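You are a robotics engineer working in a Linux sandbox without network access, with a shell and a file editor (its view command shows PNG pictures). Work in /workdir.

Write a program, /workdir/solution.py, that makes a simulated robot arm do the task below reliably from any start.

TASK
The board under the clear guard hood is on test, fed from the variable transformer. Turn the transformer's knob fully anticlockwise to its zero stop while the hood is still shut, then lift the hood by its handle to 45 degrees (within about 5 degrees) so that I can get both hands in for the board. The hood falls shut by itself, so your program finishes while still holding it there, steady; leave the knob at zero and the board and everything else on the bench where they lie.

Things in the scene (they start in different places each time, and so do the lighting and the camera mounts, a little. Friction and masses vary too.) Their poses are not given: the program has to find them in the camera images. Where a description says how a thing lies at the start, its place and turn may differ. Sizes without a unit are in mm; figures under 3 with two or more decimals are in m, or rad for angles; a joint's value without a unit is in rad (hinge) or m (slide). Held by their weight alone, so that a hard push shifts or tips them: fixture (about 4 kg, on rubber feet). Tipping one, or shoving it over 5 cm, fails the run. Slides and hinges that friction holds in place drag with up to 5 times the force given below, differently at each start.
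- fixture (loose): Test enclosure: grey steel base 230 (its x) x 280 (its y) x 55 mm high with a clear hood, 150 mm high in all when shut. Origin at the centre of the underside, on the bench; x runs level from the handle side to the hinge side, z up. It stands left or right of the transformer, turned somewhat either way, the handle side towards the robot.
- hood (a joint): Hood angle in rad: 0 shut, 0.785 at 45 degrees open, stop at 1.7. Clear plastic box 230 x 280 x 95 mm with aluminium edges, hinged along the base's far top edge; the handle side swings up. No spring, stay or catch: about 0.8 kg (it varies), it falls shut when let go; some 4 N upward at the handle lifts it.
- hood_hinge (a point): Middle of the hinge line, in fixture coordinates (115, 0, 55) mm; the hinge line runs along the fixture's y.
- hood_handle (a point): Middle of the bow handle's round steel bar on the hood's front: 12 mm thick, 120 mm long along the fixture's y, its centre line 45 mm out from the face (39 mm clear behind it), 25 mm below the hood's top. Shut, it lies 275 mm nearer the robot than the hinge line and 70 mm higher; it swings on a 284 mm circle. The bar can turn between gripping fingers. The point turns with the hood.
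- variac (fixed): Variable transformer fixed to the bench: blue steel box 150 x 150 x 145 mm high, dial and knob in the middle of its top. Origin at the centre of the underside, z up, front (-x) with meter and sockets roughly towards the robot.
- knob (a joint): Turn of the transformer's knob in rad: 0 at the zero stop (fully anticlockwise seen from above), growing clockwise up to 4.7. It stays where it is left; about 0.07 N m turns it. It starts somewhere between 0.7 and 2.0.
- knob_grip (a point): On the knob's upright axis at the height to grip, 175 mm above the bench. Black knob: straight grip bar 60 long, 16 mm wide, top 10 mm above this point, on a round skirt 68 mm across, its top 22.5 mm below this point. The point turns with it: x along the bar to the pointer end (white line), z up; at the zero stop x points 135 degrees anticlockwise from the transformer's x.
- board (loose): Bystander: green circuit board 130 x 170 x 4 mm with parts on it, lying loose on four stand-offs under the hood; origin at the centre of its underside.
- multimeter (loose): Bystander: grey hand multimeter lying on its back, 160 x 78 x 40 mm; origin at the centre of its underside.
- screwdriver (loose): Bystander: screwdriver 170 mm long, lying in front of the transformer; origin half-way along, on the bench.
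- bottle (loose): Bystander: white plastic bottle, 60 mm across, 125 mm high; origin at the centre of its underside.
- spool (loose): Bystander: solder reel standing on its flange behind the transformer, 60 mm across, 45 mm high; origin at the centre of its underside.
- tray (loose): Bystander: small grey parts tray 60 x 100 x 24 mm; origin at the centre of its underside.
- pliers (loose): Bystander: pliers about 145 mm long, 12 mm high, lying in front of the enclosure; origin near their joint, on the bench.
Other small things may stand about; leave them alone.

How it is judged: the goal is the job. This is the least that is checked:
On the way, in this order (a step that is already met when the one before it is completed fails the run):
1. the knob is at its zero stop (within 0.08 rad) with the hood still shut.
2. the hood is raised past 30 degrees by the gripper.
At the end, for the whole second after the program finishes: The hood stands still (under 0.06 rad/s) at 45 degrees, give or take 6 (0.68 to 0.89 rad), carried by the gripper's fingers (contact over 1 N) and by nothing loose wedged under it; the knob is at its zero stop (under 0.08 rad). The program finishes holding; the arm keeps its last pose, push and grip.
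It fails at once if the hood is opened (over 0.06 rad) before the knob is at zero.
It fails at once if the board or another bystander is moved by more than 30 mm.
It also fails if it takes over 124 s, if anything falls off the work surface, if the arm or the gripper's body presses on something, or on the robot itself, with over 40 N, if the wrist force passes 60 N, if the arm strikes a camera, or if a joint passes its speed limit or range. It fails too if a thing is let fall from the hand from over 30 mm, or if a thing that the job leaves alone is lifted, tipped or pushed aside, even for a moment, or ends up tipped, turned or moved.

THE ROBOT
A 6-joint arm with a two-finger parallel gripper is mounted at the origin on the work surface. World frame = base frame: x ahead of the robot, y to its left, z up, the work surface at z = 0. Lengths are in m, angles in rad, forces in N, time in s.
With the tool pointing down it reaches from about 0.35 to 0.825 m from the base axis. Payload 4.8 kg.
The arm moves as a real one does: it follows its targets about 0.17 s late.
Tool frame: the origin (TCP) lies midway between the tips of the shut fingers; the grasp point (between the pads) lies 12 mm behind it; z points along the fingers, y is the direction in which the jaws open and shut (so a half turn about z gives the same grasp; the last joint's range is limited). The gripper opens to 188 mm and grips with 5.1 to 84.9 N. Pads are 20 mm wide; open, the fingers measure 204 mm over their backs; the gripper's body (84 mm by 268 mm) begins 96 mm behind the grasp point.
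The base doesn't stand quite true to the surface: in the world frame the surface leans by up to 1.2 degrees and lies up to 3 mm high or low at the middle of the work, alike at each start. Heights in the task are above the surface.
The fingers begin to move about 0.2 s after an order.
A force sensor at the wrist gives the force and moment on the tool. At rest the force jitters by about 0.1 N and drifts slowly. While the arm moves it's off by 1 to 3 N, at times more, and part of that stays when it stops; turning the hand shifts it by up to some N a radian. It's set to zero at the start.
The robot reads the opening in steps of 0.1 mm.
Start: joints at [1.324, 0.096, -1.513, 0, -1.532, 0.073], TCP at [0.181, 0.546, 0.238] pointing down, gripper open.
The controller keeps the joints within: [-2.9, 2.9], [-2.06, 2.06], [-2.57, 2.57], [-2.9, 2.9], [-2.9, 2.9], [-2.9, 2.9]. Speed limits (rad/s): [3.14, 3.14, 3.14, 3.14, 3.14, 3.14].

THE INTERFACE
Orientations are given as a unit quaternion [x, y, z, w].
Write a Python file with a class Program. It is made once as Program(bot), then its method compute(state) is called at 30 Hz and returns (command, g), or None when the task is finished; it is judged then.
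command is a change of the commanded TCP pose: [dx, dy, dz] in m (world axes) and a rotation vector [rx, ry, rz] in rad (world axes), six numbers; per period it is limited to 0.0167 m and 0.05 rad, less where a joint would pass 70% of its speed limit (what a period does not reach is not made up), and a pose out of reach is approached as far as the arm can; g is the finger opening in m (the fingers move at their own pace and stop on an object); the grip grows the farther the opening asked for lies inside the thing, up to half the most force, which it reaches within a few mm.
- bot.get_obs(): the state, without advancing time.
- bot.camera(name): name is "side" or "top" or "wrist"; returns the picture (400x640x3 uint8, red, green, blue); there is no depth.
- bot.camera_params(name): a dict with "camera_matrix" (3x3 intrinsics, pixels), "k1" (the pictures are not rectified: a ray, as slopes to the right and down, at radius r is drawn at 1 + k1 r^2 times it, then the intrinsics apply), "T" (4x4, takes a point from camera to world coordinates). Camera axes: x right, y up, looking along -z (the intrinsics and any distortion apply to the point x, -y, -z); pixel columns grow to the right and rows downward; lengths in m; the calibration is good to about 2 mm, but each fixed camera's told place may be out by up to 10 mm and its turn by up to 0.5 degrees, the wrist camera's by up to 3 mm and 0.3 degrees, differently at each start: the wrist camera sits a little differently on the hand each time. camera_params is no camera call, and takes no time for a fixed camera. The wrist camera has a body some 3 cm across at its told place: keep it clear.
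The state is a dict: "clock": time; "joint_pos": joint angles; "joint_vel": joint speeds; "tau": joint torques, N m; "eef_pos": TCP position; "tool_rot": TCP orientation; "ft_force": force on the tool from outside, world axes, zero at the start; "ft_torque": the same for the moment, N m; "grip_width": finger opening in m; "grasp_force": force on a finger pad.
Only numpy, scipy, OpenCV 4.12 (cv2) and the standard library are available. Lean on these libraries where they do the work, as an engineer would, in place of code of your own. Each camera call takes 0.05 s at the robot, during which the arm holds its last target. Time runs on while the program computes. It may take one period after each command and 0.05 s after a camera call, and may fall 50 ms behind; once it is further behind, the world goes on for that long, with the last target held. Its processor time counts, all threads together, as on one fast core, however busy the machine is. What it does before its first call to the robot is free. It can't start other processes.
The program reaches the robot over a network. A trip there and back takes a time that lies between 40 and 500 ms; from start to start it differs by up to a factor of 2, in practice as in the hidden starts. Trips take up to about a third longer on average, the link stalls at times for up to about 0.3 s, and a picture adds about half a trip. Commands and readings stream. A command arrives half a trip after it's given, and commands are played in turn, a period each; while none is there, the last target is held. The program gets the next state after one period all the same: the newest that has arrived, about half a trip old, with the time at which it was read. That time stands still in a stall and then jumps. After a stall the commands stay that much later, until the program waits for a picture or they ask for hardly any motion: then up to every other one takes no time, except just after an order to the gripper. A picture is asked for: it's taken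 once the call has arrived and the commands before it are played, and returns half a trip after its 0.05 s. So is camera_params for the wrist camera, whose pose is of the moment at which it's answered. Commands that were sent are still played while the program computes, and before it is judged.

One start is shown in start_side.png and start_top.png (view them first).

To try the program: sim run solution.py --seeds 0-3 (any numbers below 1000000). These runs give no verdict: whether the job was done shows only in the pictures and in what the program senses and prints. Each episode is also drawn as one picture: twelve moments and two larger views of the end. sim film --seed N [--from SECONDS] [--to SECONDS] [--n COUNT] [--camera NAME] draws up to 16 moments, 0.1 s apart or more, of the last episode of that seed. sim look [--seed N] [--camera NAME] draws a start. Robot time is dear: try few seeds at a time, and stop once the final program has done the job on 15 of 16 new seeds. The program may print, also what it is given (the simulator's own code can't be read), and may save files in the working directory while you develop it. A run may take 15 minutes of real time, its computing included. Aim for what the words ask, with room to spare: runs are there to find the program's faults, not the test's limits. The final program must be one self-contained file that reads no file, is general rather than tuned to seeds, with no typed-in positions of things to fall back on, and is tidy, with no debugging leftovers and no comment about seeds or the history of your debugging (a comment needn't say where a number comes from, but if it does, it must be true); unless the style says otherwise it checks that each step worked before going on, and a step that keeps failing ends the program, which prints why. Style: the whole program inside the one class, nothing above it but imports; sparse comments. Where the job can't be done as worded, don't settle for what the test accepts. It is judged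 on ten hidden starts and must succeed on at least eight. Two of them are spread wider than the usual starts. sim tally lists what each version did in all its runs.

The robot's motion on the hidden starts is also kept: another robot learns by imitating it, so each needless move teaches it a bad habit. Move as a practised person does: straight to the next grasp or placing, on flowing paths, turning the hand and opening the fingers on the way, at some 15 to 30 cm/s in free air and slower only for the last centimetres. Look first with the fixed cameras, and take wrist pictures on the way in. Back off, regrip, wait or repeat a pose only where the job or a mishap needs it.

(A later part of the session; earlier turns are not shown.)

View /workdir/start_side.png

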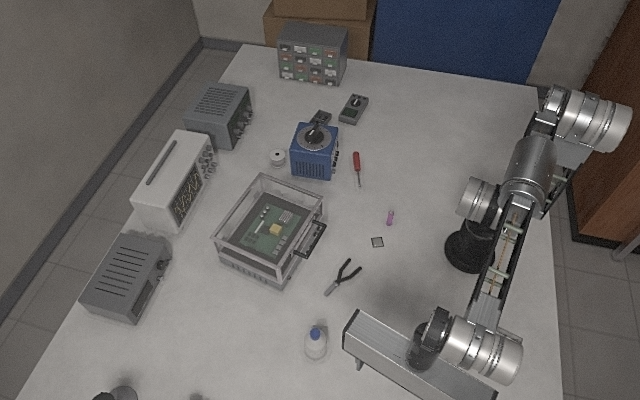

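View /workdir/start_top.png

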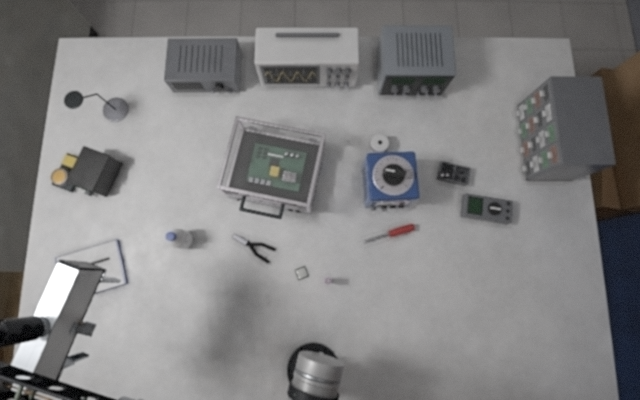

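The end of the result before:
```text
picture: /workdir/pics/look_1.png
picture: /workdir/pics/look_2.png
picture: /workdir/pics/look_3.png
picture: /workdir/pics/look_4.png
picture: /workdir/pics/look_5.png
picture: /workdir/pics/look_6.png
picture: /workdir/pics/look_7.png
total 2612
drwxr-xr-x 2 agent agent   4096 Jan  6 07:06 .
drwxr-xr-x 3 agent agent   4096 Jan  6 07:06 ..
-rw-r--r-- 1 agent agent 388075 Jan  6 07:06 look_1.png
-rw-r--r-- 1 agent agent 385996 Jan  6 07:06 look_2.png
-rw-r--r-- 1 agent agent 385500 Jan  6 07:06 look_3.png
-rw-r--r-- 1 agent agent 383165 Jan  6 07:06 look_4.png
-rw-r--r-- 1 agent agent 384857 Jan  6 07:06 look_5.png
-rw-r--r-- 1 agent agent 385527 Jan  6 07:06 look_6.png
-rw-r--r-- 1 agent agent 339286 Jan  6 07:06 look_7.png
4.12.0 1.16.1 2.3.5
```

```bash
cd /workdir; mkdir -p dev d; cat > dev/probe.py <<'E'
import numpy as np, cv2, pickle, os, time
class Program:
    def __init__(s,bot): s.bot=bot
    def compute(s,st):
        o={'st':st}
        for c in ('top','side','wrist'):
            o[c]=(s.bot.camera(c),s.bot.camera_params(c))
            print(c,s.bot.get_obs()['clock'])
        n=len(os.listdir('/workdir/d'))
        pickle.dump(o,open('/workdir/d/p%d.pkl'%n,'wb'))
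        if n==0:
            print(st)
            for c in ('top','side','wrist'): print(o[c][1])
        return None
E
sim run dev/probe.py --seeds 0; ls d
```

View /workdir/pics/look_7.png

```text
seed 0: ran (2.73 s)
  peaks (forces smoothed over 0.04 s; joint_speed as a share of its limit): {'wrist_N': 2.15, 'joint_speed': 0.01}
  printed:
    top 0.2667
    side 0.6917
    wrist 1.3167
    {'clock': 0.0, 'joint_pos': array([ 1.3220758 ,  0.10089858, -1.51937118,  0.00454368, -1.52836656,
            0.07317499]), 'joint_vel': array([ 0.00190812, -0.00806187,  0.00651988, -0.00027712,  0.00440195,
            0.00017642]), 'tau': array([ 1.26919609e-01, -2.21559167e+01,  1.94627061e+01, -1.23750816e+00,
            3.13873563e-02,  7.25569271e-03]), 'eef_pos': array([0.17986872, 0.54484093, 0.23228727]), 'tool_rot': array([ 8.11338452e-01,  5.84561684e-01, -4.15690280e-03,  5.23183778e-04]), 'ft_force': array([0., 0., 0.]), 'ft_torque': array([-5.96104458e-05, -8.38738016e-04,  5.07361349e-04]), 'grasp_force': 0.0, 'grip_width': 0.188136}
    {'camera_matrix': array([[376.68459515,   0.        , 318.3733392 ],
           [  0.        , 376.68459515, 202.48689355],
           [  0.        ,   0.        ,   1.        ]]), 'k1': -0.02656910492057427, 'T': array([[-0.02743948,  0.97477039, -0.22151697,  0.27633672],
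           [-0.99958434, -0.02479553,  0.01470824, -0.02088716],
           [ 0.00884453,  0.22182848,  0.97504559,  1.24140944],
           [ 0.        ,  0.        ,  0.        ,  1.        ]])}
    {'camera_matrix': array([[421.95046351,   0.        , 318.68864413],
           [  0.        , 421.95046351, 194.39355112],
           [  0.        ,   0.        ,   1.        ]]), 'k1': -0.05732594360653671, 'T': array([[-0.95960498,  0.22493958, -0.16899843,  0.29948541],
           [-0.28091561, -0.732619  ,  0.61996438,  0.79559484],
           [ 0.01564307,  0.6423952 ,  0.76621388,  1.14433301],
           [ 0.        ,  0.        ,  0.        ,  1.        ]])}
    {'camera_matrix': array([[333.69927996,   0.        , 317.82387121],
           [  0.        , 333.69927996, 201.03100213],
           [  0.        ,   0.        ,   1.        ]]), 'k1': 0.0003736130499614343, 'T': array([[ 0.94848152,  0.30551494,  0.0839251 ,  0.22066177],
           [-0.31678838,  0.9188919 ,  0.23512295,  0.61396512],
           [-0.00528452, -0.24959627,  0.96833557,  0.43330241],
           [ 0.        ,  0.        ,  0.        ,  1.        ]])}
1 run
p0.pkl
```

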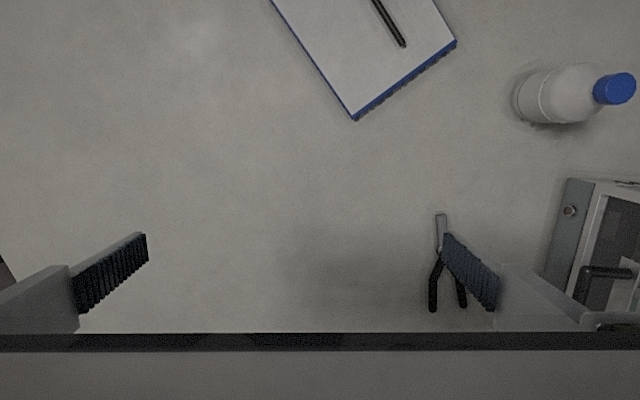

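```bash
cd /workdir; for s in $(seq 1 19); do sim run dev/probe.py --seeds $s | tr '\n' ' ' | sed 's/peaks.*printed//'; echo; done; ls d
cat > dev/mont.py <<'E'
import pickle,cv2,numpy as np
for c,(x0,x1,y0,y1) in (('top',(160,480,70,270)),('side',(130,450,90,340))):
    ims=[pickle.load(open(f'd/p{i}.pkl','rb'))[c][0][y0:y1,x0:x1,::-1] for i in range(20)]
    cv2.imwrite(f'dev/m_{c}.png',cv2.resize(np.vstack([np.hstack(ims[i*4:i*4+4]) for i in range(5)]),None,fx=1.4,fy=1.4,interpolation=cv2.INTER_CUBIC))
E
python3 dev/mont.py
```

View /workdir/dev/m_top.png

View /workdir/dev/m_side.png

```text
seed 1: ran (2.87 s)   :     top 0.2917     side 0.7333     wrist 1.45 1 run 
seed 2: ran (2.78 s)   :     top 0.3     side 0.7     wrist 1.35 1 run 
seed 3: ran (2.57 s)   :     top 0.25     side 0.5917     wrist 1.1667 1 run 
seed 4: ran (2.6 s)   :     top 0.275     side 0.6083     wrist 1.1917 1 run 
seed 5: ran (2.65 s)   :     top 0.4417     side 0.7583     wrist 1.2333 1 run 
seed 6: ran (2.69 s)   :     top 0.25     side 0.575     wrist 1.275 1 run 
seed 7: ran (3.15 s)   :     top 0.3583     side 0.8917     wrist 1.6917 1 run 
seed 8: ran (2.88 s)   :     top 0.3333     side 0.7417     wrist 1.4417 1 run 
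seed 9: ran (2.5 s)   :     top 0.225     side 0.55     wrist 1.1083 1 run 
seed 10: ran (3.24 s)   :     top 0.3833     side 0.9     wrist 1.7917 1 run 
seed 11: ran (2.63 s)   :     top 0.275     side 0.625     wrist 1.2167 1 run 
seed 12: ran (2.67 s)   :     top 0.2417     side 0.6583     wrist 1.2667 1 run 
seed 13: ran (2.81 s)   :     top 0.2667     side 0.7083     wrist 1.3917 1 run 
seed 14: ran (2.48 s)   :     top 0.2583     side 0.5833     wrist 1.0833 1 run 
seed 15: ran (2.71 s)   :     top 0.2833     side 0.6833     wrist 1.3 1 run 
seed 16: ran (3.33 s)   :     top 0.4417     side 0.9917     wrist 1.8667 1 run 
seed 17: ran (2.43 s)   :     top 0.2333     side 0.5167     wrist 1.0417 1 run 
seed 18: ran (2.48 s)   :     top 0.2333     side 0.5833     wrist 1.0917 1 run 
seed 19: ran (2.85 s)   :     top 0.325     side 0.7167     wrist 1.4 1 run 
p0.pkl
p1.pkl
p10.pkl
p11.pkl
p12.pkl
p13.pkl
p14.pkl
p15.pkl
p16.pkl
p17.pkl
p18.pkl
p19.pkl
p2.pkl
p3.pkl
p4.pkl
p5.pkl
p6.pkl
p7.pkl
p8.pkl
p9.pkl
```

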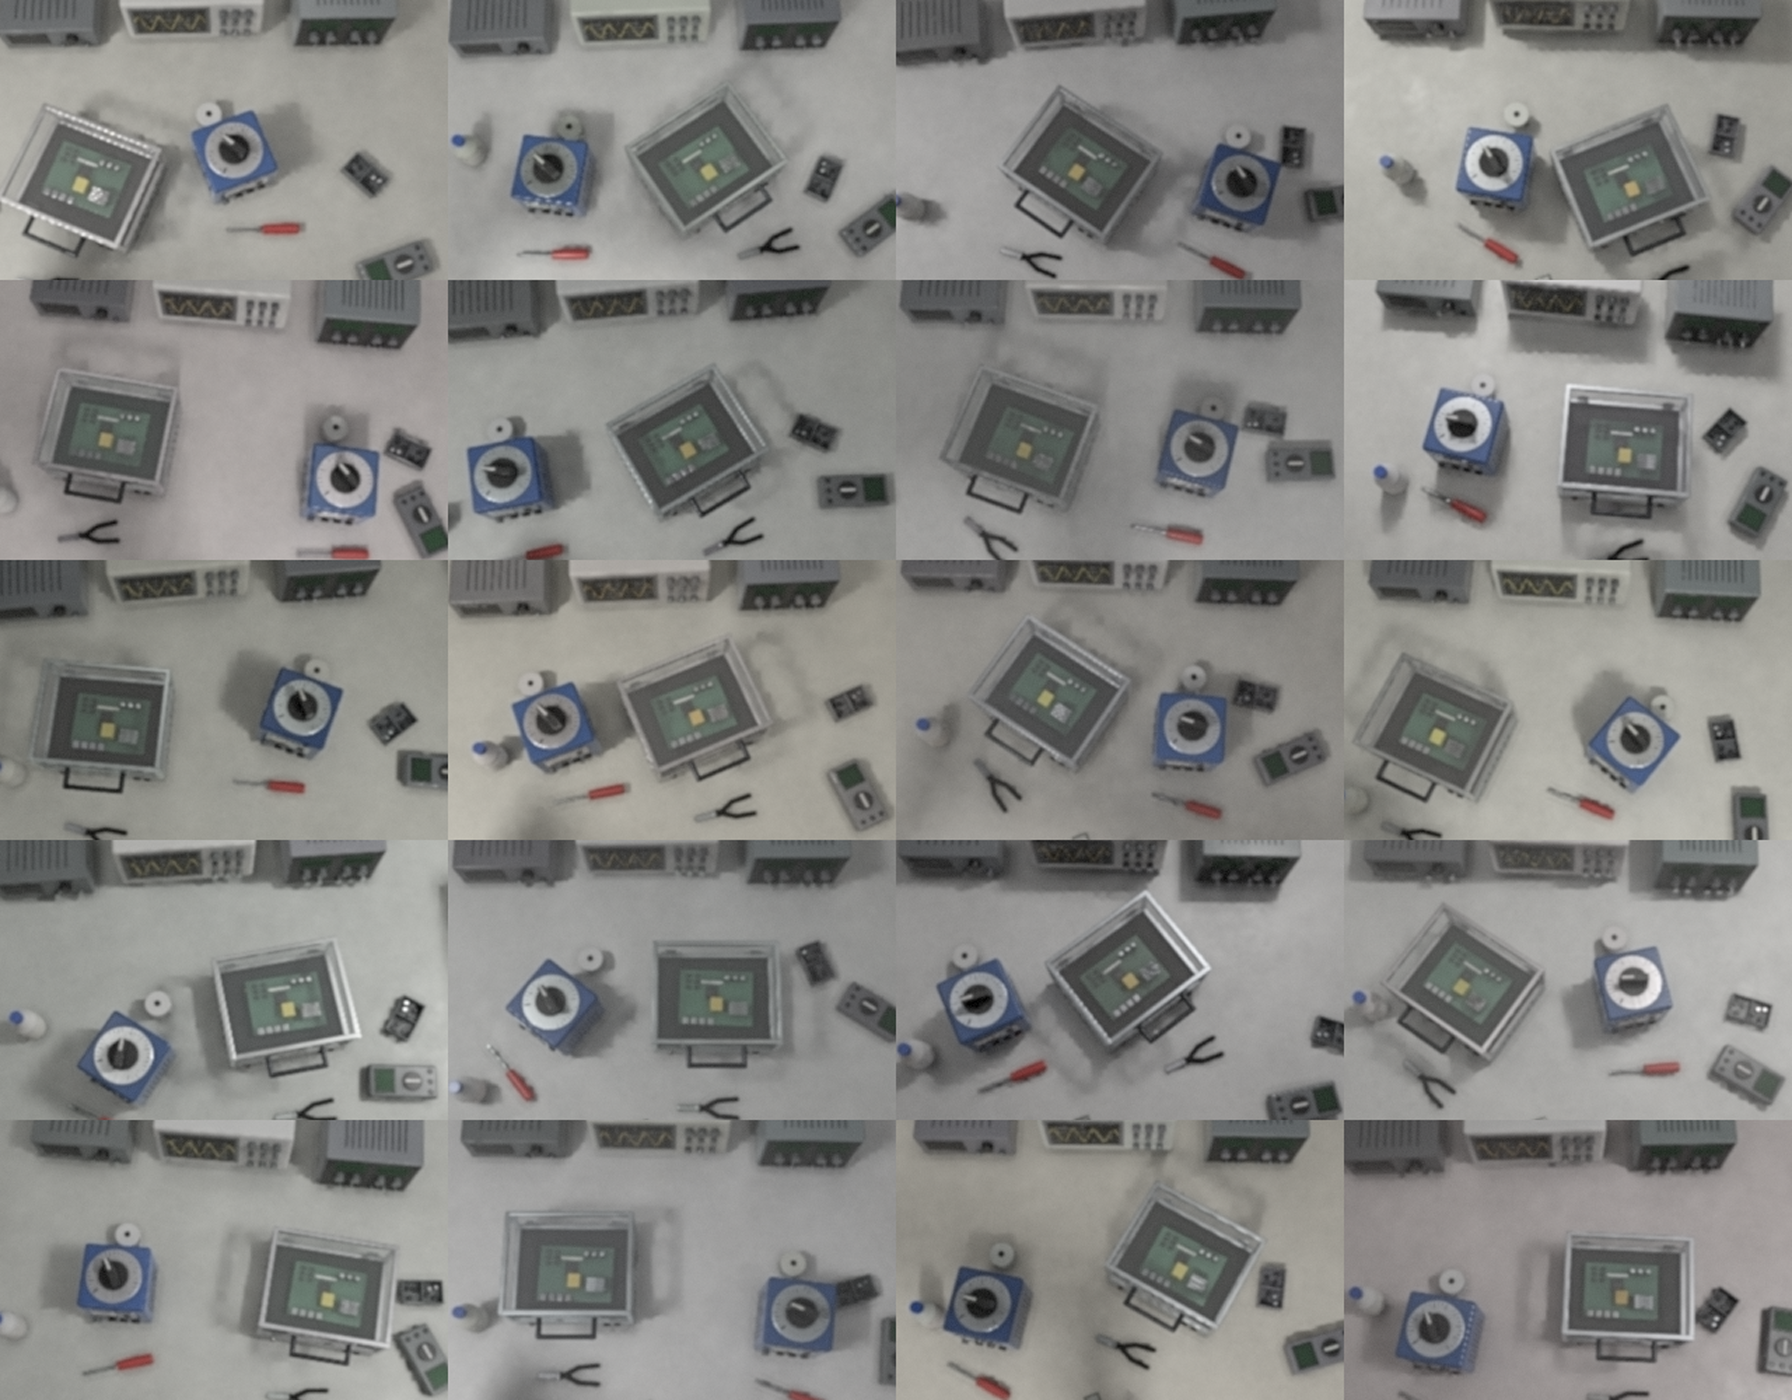

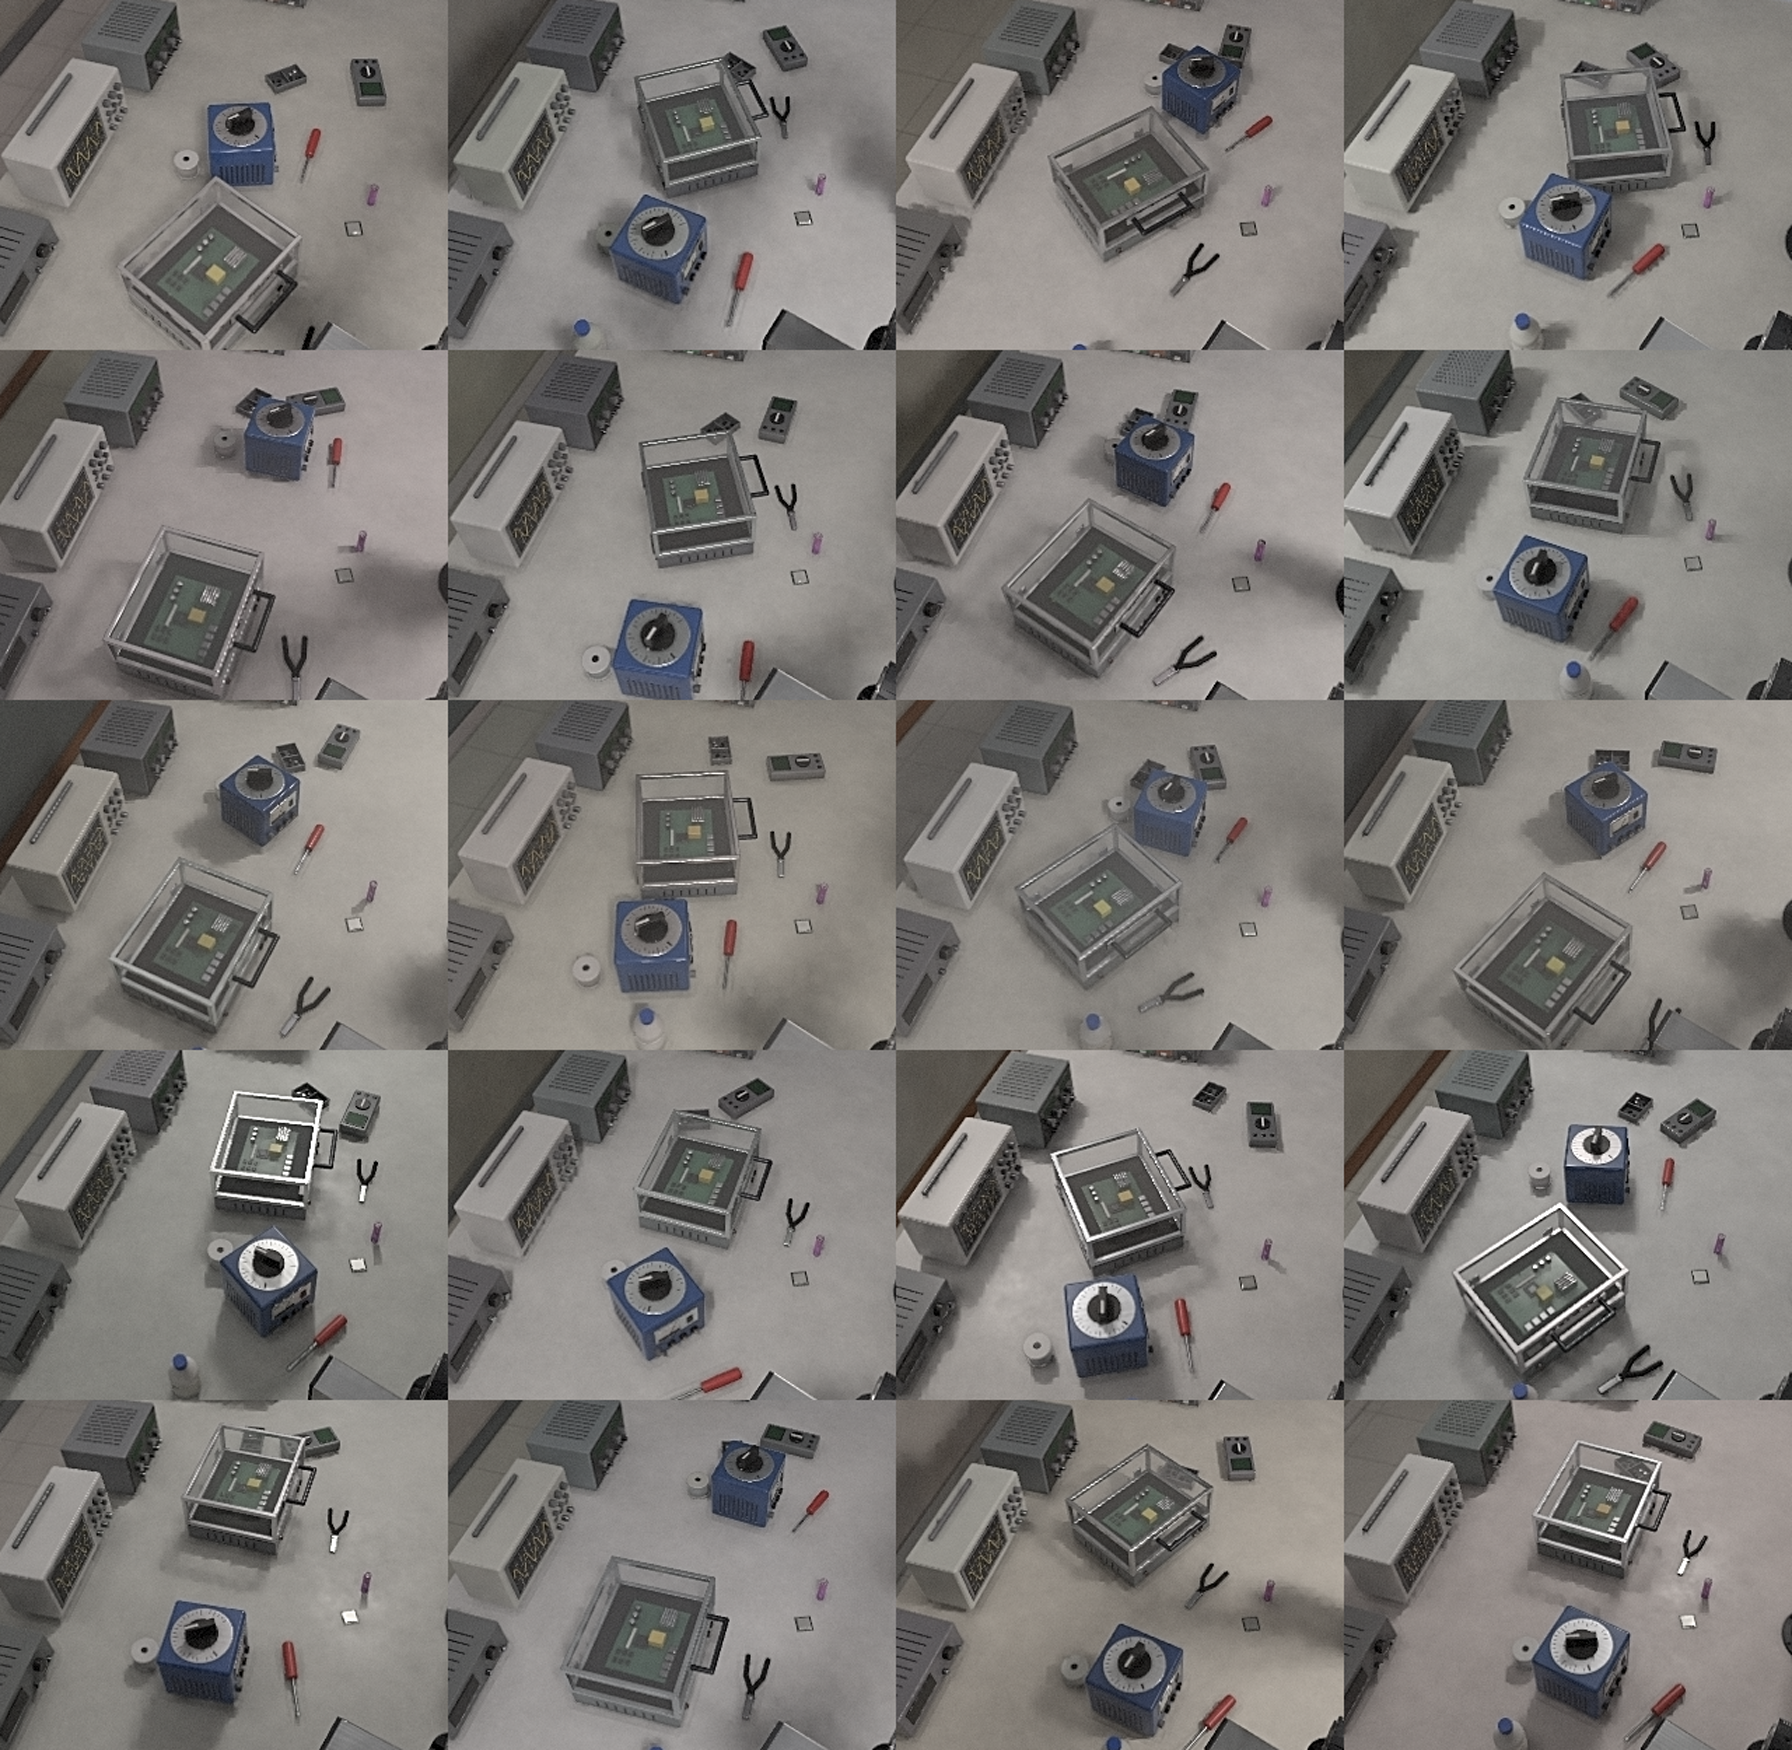

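```bash
cd /workdir; cat > dev/rect.py <<'E'
import pickle,cv2,numpy as np
from scipy.spatial.transform import Rotation as R
def proj(c,P):
    T=c['T'];q=(P-T[:3,3])@T[:3,:3]
    u=np.stack([q[...,0]/-q[...,2],q[...,1]/q[...,2]],-1)
    u=u*(1+c['k1']*(u**2).sum(-1,keepdims=True));K=c['camera_matrix']
    return u*[K[0,0],K[1,1]]+K[:2,2]
def rect(im,c,z,x0,x1,y0,y1,s):
    X,Y=np.meshgrid(np.arange(x1,x0,-s),np.arange(y1,y0,-s),indexing='ij')
    u=proj(c,np.stack([X,Y,X*0+z],-1)).astype(np.float32)
    return cv2.remap(im,u[...,0],u[...,1],cv2.INTER_CUBIC)
if __name__=='__main__':
    out=[]
    for i in (0,6,14):
        o=pickle.load(open(f'd/p{i}.pkl','rb'))
        out.append(np.hstack([rect(*o[c],0.125,0.35,0.85,-.42,.45,.001) for c in('top','side')]))
    cv2.imwrite('dev/r.png',np.vstack(out)[...,::-1])
    np.set_printoptions(precision=4,suppress=True,linewidth=200)
    for i in range(20):
        o=pickle.load(open(f'd/p{i}.pkl','rb'));st=o['st'];T=o['wrist'][1]['T'];Rt=R.from_quat(st['tool_rot']).as_matrix()
        print(Rt.T@(T[:3,3]-st['eef_pos']),R.from_matrix(Rt.T@T[:3,:3]).as_euler('xyz',degrees=True),o['wrist'][1]['camera_matrix'][0,0].round(1),st['eef_pos'],st['joint_pos'])
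E
python3 dev/rect.py
```

View /workdir/dev/r.png

```text
[ 0.077   0.016  -0.2017] [165.9678  -0.0731  90.0125] 333.7 [0.1799 0.5448 0.2323] [ 1.3221  0.1009 -1.5194  0.0045 -1.5284  0.0732]
[ 0.077   0.016  -0.2017] [165.9726  -0.074   90.0107] 333.7 [0.1799 0.5448 0.2323] [ 1.3221  0.1009 -1.5194  0.0045 -1.5284  0.0732]
[ 0.077   0.016  -0.2017] [165.9755  -0.073   90.0111] 333.7 [0.1798 0.5448 0.2323] [ 1.3221  0.1009 -1.5194  0.0045 -1.5284  0.0732]
[ 0.077   0.016  -0.2017] [165.9696  -0.0735  90.0116] 333.7 [0.1799 0.5448 0.2323] [ 1.3221  0.1009 -1.5194  0.0045 -1.5283  0.0732]
[ 0.077   0.016  -0.2017] [165.9684  -0.0727  90.0117] 333.7 [0.1799 0.5448 0.2323] [ 1.3221  0.1009 -1.5194  0.0046 -1.5284  0.0732]
[ 0.077   0.016  -0.2018] [165.9765  -0.0742  90.0128] 333.7 [0.1799 0.5448 0.2323] [ 1.3221  0.1009 -1.5194  0.0045 -1.5284  0.0732]
[ 0.077   0.016  -0.2017] [165.9743  -0.0737  90.009 ] 333.7 [0.1799 0.5448 0.2323] [ 1.3221  0.1009 -1.5194  0.0045 -1.5284  0.0732]
[ 0.077   0.016  -0.2017] [165.973   -0.075   90.0116] 333.7 [0.1799 0.5448 0.2323] [ 1.3221  0.1009 -1.5194  0.0045 -1.5284  0.0732]
[ 0.077   0.016  -0.2017] [165.9709  -0.0728  90.01  ] 333.7 [0.1799 0.5448 0.2323] [ 1.3221  0.1009 -1.5194  0.0046 -1.5283  0.0732]
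[ 0.077   0.016  -0.2017] [165.9748  -0.071   90.0117] 333.7 [0.1798 0.5448 0.2323] [ 1.3221  0.1009 -1.5194  0.0046 -1.5284  0.0732]
[ 0.077   0.016  -0.2017] [165.9726  -0.0727  90.012 ] 333.7 [0.1799 0.5448 0.2323] [ 1.3221  0.1009 -1.5194  0.0046 -1.5284  0.0732]
[ 0.077   0.016  -0.2017] [165.9691  -0.0759  90.0114] 333.7 [0.1799 0.5448 0.2323] [ 1.3221  0.1009 -1.5194  0.0045 -1.5284  0.0732]
[ 0.077   0.016  -0.2017] [165.976   -0.0736  90.0116] 333.7 [0.1799 0.5448 0.2323] [ 1.3221  0.1009 -1.5194  0.0045 -1.5284  0.0732]
[ 0.077   0.016  -0.2017] [165.9739  -0.0725  90.0119] 333.7 [0.1799 0.5448 0.2323] [ 1.3221  0.1009 -1.5194  0.0046 -1.5284  0.0732]
[ 0.077   0.016  -0.2017] [165.9669  -0.0738  90.0101] 333.7 [0.1799 0.5448 0.2322] [ 1.3221  0.1009 -1.5194  0.0045 -1.5283  0.0732]
[ 0.077   0.016  -0.2017] [165.9704  -0.0731  90.01  ] 333.7 [0.1799 0.5448 0.2323] [ 1.3221  0.1009 -1.5194  0.0045 -1.5284  0.0732]
[ 0.077   0.016  -0.2017] [165.9748  -0.0743  90.0108] 333.7 [0.1799 0.5448 0.2323] [ 1.3221  0.1009 -1.5194  0.0045 -1.5284  0.0732]
[ 0.077   0.016  -0.2017] [165.9708  -0.0723  90.009 ] 333.7 [0.1799 0.5448 0.2323] [ 1.3221  0.1009 -1.5194  0.0046 -1.5284  0.0732]
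[ 0.077   0.016  -0.2017] [165.9717  -0.075   90.0119] 333.7 [0.1799 0.5448 0.2323] [ 1.3221  0.1009 -1.5194  0.0045 -1.5284  0.0732]
[ 0.077   0.016  -0.2017] [165.9731  -0.0731  90.0105] 333.7 [0.1799 0.5448 0.2323] [ 1.3221  0.1009 -1.5194  0.0045 -1.5284  0.0732]
```

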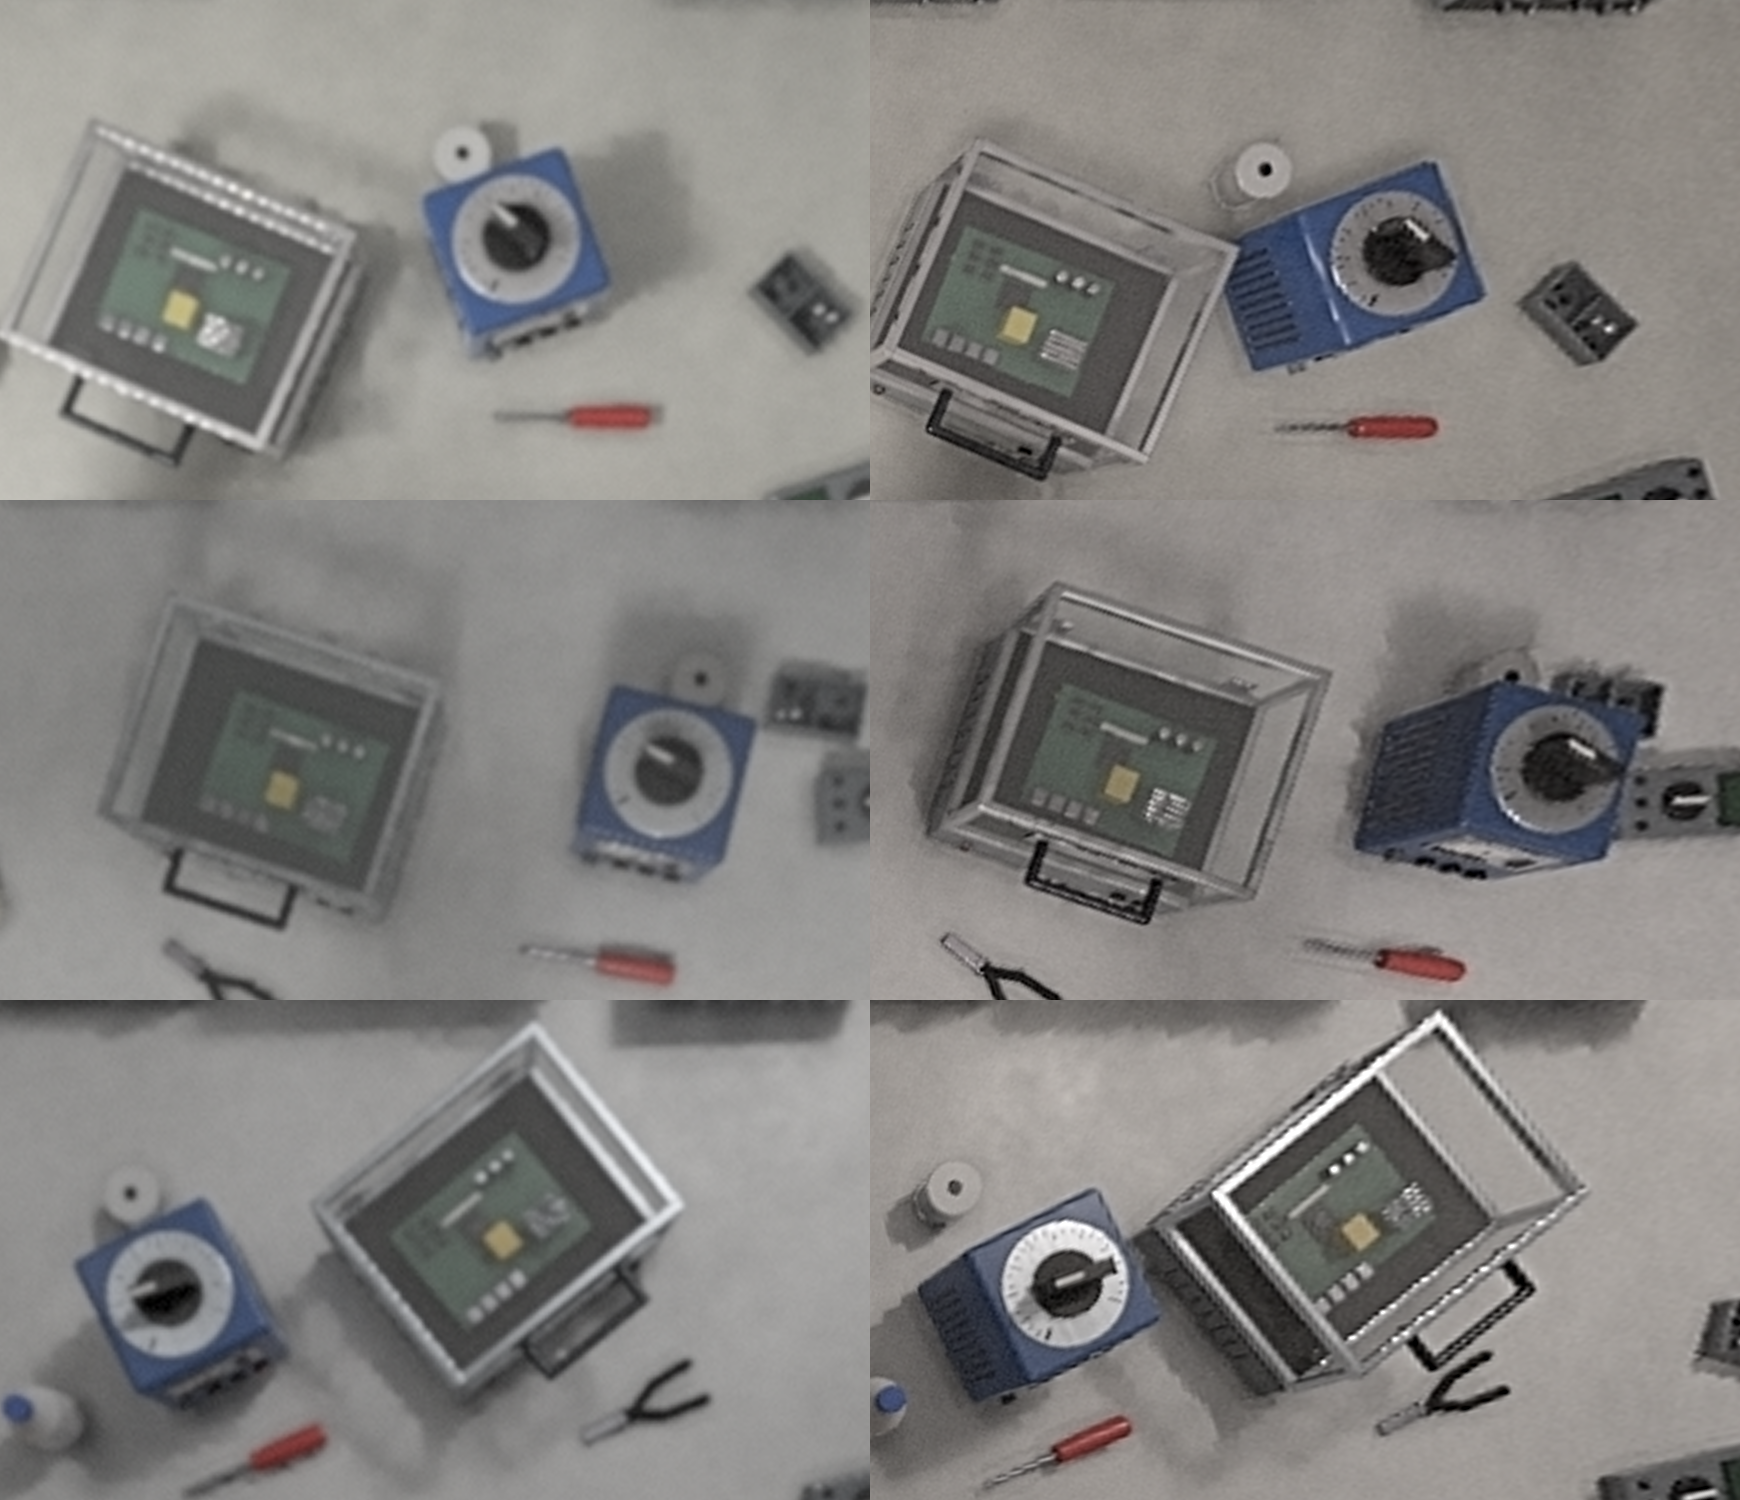

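```bash
cd /workdir; cat > dev/coarse.py <<'E'
import pickle,cv2,numpy as np,sys
sys.path.insert(0,'dev')
from rect import *
out=[]
for i in range(20):
    o=pickle.load(open(f'd/p{i}.pkl','rb'))
    im=rect(*o['top'],0.1,0.3,0.95,-.55,.55,.003).astype(np.float32)
    im=cv2.GaussianBlur(im,(0,0),1)
    im/=np.median(im.reshape(-1,3),axis=0)
    r,g,b=cv2.split(im);s=r+g+b
    out.append(np.hstack([np.clip((b-r)/s*800,0,255),np.clip((g-(r+b)/2)/s*3000,0,255)]))
cv2.imwrite('dev/r.png',np.vstack([np.hstack(out[i*3:i*3+3]) for i in range(6)]))
E
python3 dev/coarse.py
```

View /workdir/dev/r.png

```text
[ WARN:0@0.400] global loadsave.cpp:1063 imwrite_ Unsupported depth image for selected encoder is fallbacked to CV_8U.
```

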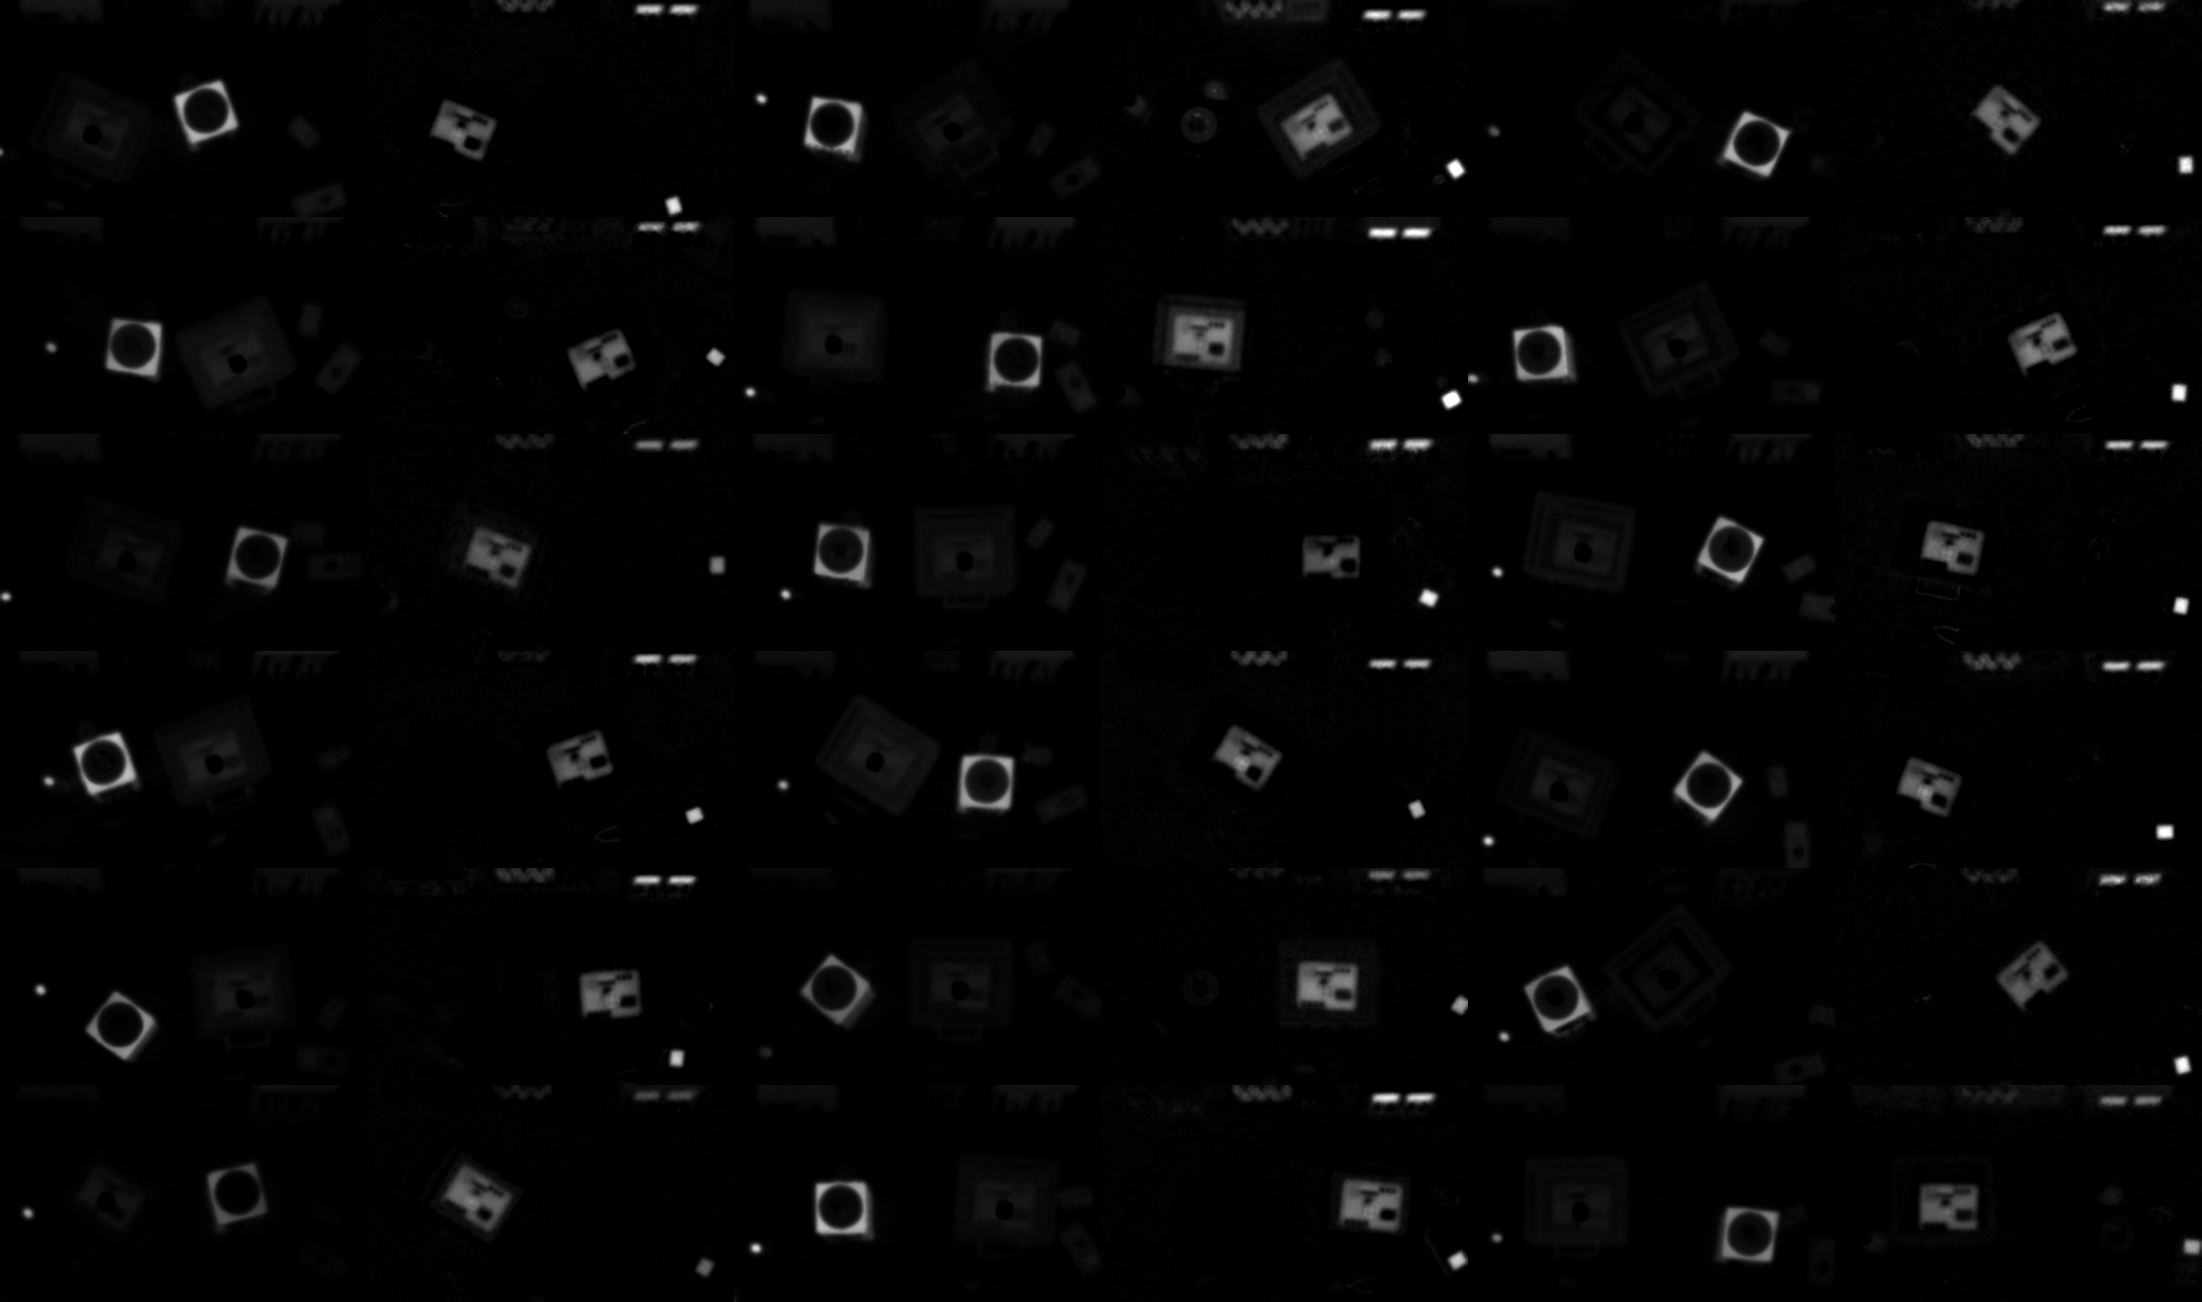

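```bash
cd /workdir; cat > dev/v0.py <<'E'
import cv2
import numpy as np
from scipy.spatial.transform import Rotation


class Program:
    DT = 1 / 30

    def __init__(self, bot):
        cv2.setNumThreads(1)
        self.bot = bot
        self.script = self.job()

    @staticmethod
    def wrap(a, period=2 * np.pi):
        return (a + period / 2) % period - period / 2

    @staticmethod
    def heading(yaw):
        return np.array([np.cos(yaw), np.sin(yaw), 0.0])

    @staticmethod
    def project(cam, points):
        q = (points - cam["T"][:3, 3]) @ cam["T"][:3, :3]
        ray = q[..., :2] / q[..., 2:] * [-1, 1]
        ray = ray * (1 + cam["k1"] * (ray ** 2).sum(-1, keepdims=True))
        return ray * np.diag(cam["camera_matrix"])[:2] + cam["camera_matrix"][:2, 2]

    def sample(self, image, cam, points):
        px = self.project(cam, points).astype(np.float32)
        return cv2.remap(image, px, None, cv2.INTER_LINEAR, borderMode=cv2.BORDER_REPLICATE)

    @staticmethod
    def grid(centre, half, step):
        nx, ny = np.round(np.broadcast_to(half, 2) / step).astype(int)
        x, y = np.mgrid[-nx:nx + 1, -ny:ny + 1] * step
        return np.stack([x, y, 0 * x], -1) + centre

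    def match(self, image, cam, centre, reach, step, size, shape, yaws):
        points = self.grid(centre, np.add(reach, size), step)
        plan = self.sample(image, cam, points)
        patch = self.grid(np.zeros(3), size, step)
        best = (-1.0, None, None)
        for yaw in yaws:
            model = shape(patch @ self.heading(yaw), patch @ self.heading(yaw + np.pi / 2)).astype(np.float32)
            fit = cv2.matchTemplate(plan, model, cv2.TM_CCOEFF_NORMED)
            _, score, _, (col, row) = cv2.minMaxLoc(fit)
            if score > best[0]:
                best = (score, points[row + len(patch) // 2, col + len(patch) // 2], yaw)
        return best

    @staticmethod
    def channels(picture):
        image = cv2.GaussianBlur(picture.astype(np.float32), (0, 0), 0.7) + 1
        r, g, b = cv2.split(image / np.median(image[::8, ::8].reshape(-1, 3), axis=0))
        total = r + g + b
        return total / 3, (b - r) / total, (g - (r + b) / 2) / total

    def blob(self, image, cam, z, size):
        points = self.grid([0.6, 0, z], [0.42, 0.65], 0.008)
        plan = self.sample(image, cam, points)
        n = int(size / 0.008) | 1
        _, _, _, (col, row) = cv2.minMaxLoc(cv2.blur(plan, (n, n)))
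        return points[row, col]

    @staticmethod
    def inside(d, soft):
        return np.clip(0.5 + d / soft, 0, 1)

    def survey(self, picture, cam):
        grey, blue, green = self.channels(picture)
        box = lambda x, y, hx, hy, s=0.005: self.inside(np.minimum(hx - abs(x), hy - abs(y)), s)
        near = self.blob(np.clip(blue, 0.05, 0.15), cam, 0.145, 0.15)
        s1, variac, vyaw = self.match(blue, cam, near, 0.04, 0.003, 0.11,
            lambda x, y: box(x, y, 0.075, 0.075) * self.inside(np.hypot(x, y) - 0.063, 0.005), np.radians(np.arange(-45, 45, 3)))
        s2, knob, pointer = self.match(grey, cam, variac + [0, 0, 0.04], 0.006, 0.0015, 0.024,
            lambda x, y: box(x - 0.017, y, 0.013, 0.003)+ 0*x, np.radians(np.arange(0, 360, 5)))
        near = self.blob(np.clip(green, 0.005, 0.025), cam, 0.07, 0.15)
        s3, board, byaw = self.match(np.clip(green,-0.01,0.05), cam, near, 0.04, 0.004, 0.12,
            lambda x, y: box(x, y, 0.065, 0.085), np.radians(np.arange(-90, 90, 4)))
        dark = cv2.morphologyEx(np.log(grey), cv2.MORPH_BLACKHAT, np.ones((7, 7)))
        near = board - 0.16 * self.heading(byaw); near[2] = 0.125
        s4, bar, fyaw = self.match(dark, cam, near, 0.04, 0.002, 0.08,
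            lambda x, y: np.maximum(box(x, y, 0.006, 0.066), box(x - 0.02, abs(y) - 0.058, 0.02, 0.006)), byaw + np.radians(np.arange(-14, 15, 2)))
        return (s1, variac, vyaw), (s2, knob, pointer), (s3, board, byaw), (s4, bar, fyaw)

    def compute(self, state):
        self.state = state
        return next(self.script, None)

    def pose(self):
        return self.state["eef_pos"], Rotation.from_quat(self.state["tool_rot"])

    @staticmethod
    def down(yaw):
        return Rotation.from_euler("xz", [np.pi, yaw])

    def send(self, pos, rot):
        command = np.r_[pos - self.pos, (rot * self.rot.inv()).as_rotvec()]
        self.pos, self.rot = pos.copy(), rot
        return command, self.opening

    def move(self, pos, yaw, T):
        p0, y0 = self.pos, self.yaw
        r0 = self.down(y0).inv() * self.rot
        n = int(T / self.DT)
        for i in range(1, n + 1):
            u = i / n; s = u**3 * (10 - 15 * u + 6 * u * u)
            self.yaw = y0 + s * (yaw - y0)
            yield self.send(p0 + s * (pos - p0), self.down(self.yaw) * Rotation.from_rotvec(r0.as_rotvec() * (1 - s)))

    def hold(self, T):
        for i in range(int(T / self.DT)):
            yield np.zeros(6), self.opening

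    def snap(self, name):
        im = self.bot.camera('wrist'); st = self.bot.get_obs(); cp = self.bot.camera_params('wrist')
        self.rec[name] = (im, cp, st)

    def job(self):
        import pickle, os
        self.rec = {}
        self.pos, self.rot = self.pose(); self.opening = 0.06
        self.yaw = self.state['joint_pos'][0] - self.state['joint_pos'][5]
        top = self.bot.camera('top'), self.bot.camera_params('top')
        V, K, B, H = self.rec['survey'] = self.survey(*top)
        self.rec['top'] = top
        print(V, K, B, H)
        yield from self.move(V[1] * [1, 1, 0] + [0, 0, 0.235], K[2], 3.5)
        yield from self.hold(1.0)
        self.snap('knob'); print(self.pos, self.state['eef_pos'], self.state['joint_pos'])
        yield from self.move(H[1] * [1, 1, 0] + [0, 0, 0.20], H[2] + np.pi / 2, 2.5)
        yield from self.hold(1.0)
        self.snap('bar'); print(self.pos, self.state['eef_pos'], self.state['joint_pos'])
        pickle.dump(self.rec, open('/workdir/d/h%d.pkl' % len([f for f in os.listdir('/workdir/d') if f[0] == 'h']), 'wb'))
E
cat > dev/t0.py <<'E'
import sys,pickle,time,numpy as np
sys.path.insert(0,'dev');from v0 import *
np.set_printoptions(precision=3,suppress=True)
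P=Program(None)
for i in range(20):
    o=pickle.load(open(f'd/p{i}.pkl','rb'));t=time.time()
    r=P.survey(*o['top']);t=time.time()-t
    print(i,'%.2f'%t,*['| %.2f %s %4.0f'%(s,p[:2],np.degrees(y)) for s,p,y in r],'k=%.2f'%P.wrap(r[0][2]+np.radians(135)-r[1][2]),'%.3f'%np.linalg.norm((r[3][1]-r[2][1])[:2]))
E
python3 dev/t0.py
```

```text
0 0.09 | 0.93 [ 0.603 -0.064]   21 | 0.75 [ 0.602 -0.064]   40 | 0.84 [0.572 0.272]  -26 | 0.68 [0.416 0.332]  -24 k=2.02 0.167
1 0.08 | 0.90 [0.563 0.246]   -9 | 0.76 [0.563 0.246]   45 | 0.87 [ 0.58  -0.096]   26 | 0.46 [ 0.452 -0.184]   32 k=1.41 0.155
2 0.08 | 0.92 [ 0.509 -0.302]  -24 | 0.72 [ 0.508 -0.299]   10 | 0.86 [0.604 0.04 ]  -46 | 0.75 [0.477 0.147]  -40 k=1.76 0.166
3 0.08 | 0.88 [0.55  0.144]   -6 | 0.63 [0.547 0.141]   35 | 0.84 [ 0.536 -0.152]   18 | 0.57 [ 0.388 -0.215]   24 k=1.64 0.161
4 0.08 | 0.92 [ 0.512 -0.283]   -3 | 0.62 [ 0.511 -0.28 ]   25 | 0.81 [0.6   0.252]  -10 | 0.67 [0.432 0.258]   -4 k=1.87 0.168
5 0.08 | 0.87 [0.533 0.323]    6 | 0.64 [0.529 0.319]   65 | 0.86 [ 0.584 -0.072]   18 | 0.59 [ 0.43  -0.143]   24 k=1.33 0.170
6 0.08 | 0.93 [ 0.571 -0.213]  -15 | 0.78 [ 0.57  -0.211]   50 | 0.85 [0.592 0.164]  -26 | 0.79 [0.444 0.226]  -18 k=1.22 0.160
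7 0.08 | 0.87 [0.585 0.219]   -6 | 0.49 [0.579 0.221]   50 | 0.82 [ 0.592 -0.144]   -2 | 0.45 [ 0.432 -0.14 ]    0 k=1.38 0.160
8 0.08 | 0.91 [ 0.592 -0.227]  -27 | 0.56 [ 0.591 -0.224]  355 | 0.85 [0.624 0.204]  -18 | 0.92 [0.462 0.241]  -10 k=1.97 0.166
9 0.08 | 0.91 [0.603 0.23 ]   21 | 0.72 [0.602 0.229]   45 | 0.85 [ 0.636 -0.088]   14 | 0.67 [ 0.485 -0.143]   20 k=1.94 0.161
10 0.08 | 0.92 [ 0.55 -0.2 ]   -3 | 0.78 [ 0.547 -0.199]   60 | 0.84 [0.644 0.116]  -34 | 0.75 [0.495 0.199]  -32 k=1.26 0.170
11 0.08 | 0.92 [ 0.536 -0.163]  -36 | 0.70 [ 0.533 -0.163]   30 | 0.84 [0.556 0.28 ]  -26 | 0.93 [0.4   0.338]  -20 k=1.20 0.166
12 0.08 | 0.91 [0.472 0.182]  -36 | 0.65 [0.467 0.18 ]    5 | 0.85 [ 0.584 -0.18 ]   -2 | 0.70 [ 0.414 -0.186]    6 k=1.64 0.170
13 0.08 | 0.86 [0.576 0.237]  -39 | 0.59 [0.575 0.235]   40 | 0.86 [ 0.608 -0.132]  -10 | 0.74 [ 0.438 -0.122]    0 k=0.98 0.170
14 0.08 | 0.89 [0.55  0.272]   27 | 0.48 [0.545 0.272]   85 | 0.85 [ 0.64  -0.036]   34 | 0.39 [ 0.513 -0.143]   40 k=1.34 0.166
15 0.08 | 0.89 [ 0.611 -0.152]   15 | 0.48 [ 0.605 -0.146]   55 | 0.83 [0.624 0.224]  -38 | 0.88 [0.478 0.309]  -32 k=1.66 0.169
16 0.08 | 0.91 [0.571 0.219]    0 | 0.75 [0.568 0.219]   30 | 0.83 [ 0.604 -0.264]  -10 | 0.73 [ 0.436 -0.242]   -4 k=1.83 0.169
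17 0.08 | 0.92 [ 0.496 -0.28 ]   -6 | 0.77 [ 0.493 -0.28 ]   55 | 0.87 [0.596 0.216]   -6 | 0.70 [0.439 0.219]    2 k=1.29 0.157
18 0.08 | 0.88 [0.499 0.28 ]   -9 | 0.72 [0.496 0.279]   65 | 0.85 [ 0.624 -0.164]  -30 | 0.54 [ 0.483 -0.082]  -28 k=1.06 0.163
19 0.08 | 0.88 [0.491 0.248]  -12 | 0.77 [0.489 0.248]   30 | 0.86 [ 0.592 -0.16 ]  -10 | 0.72 [ 0.422 -0.156]   -4 k=1.62 0.170
```

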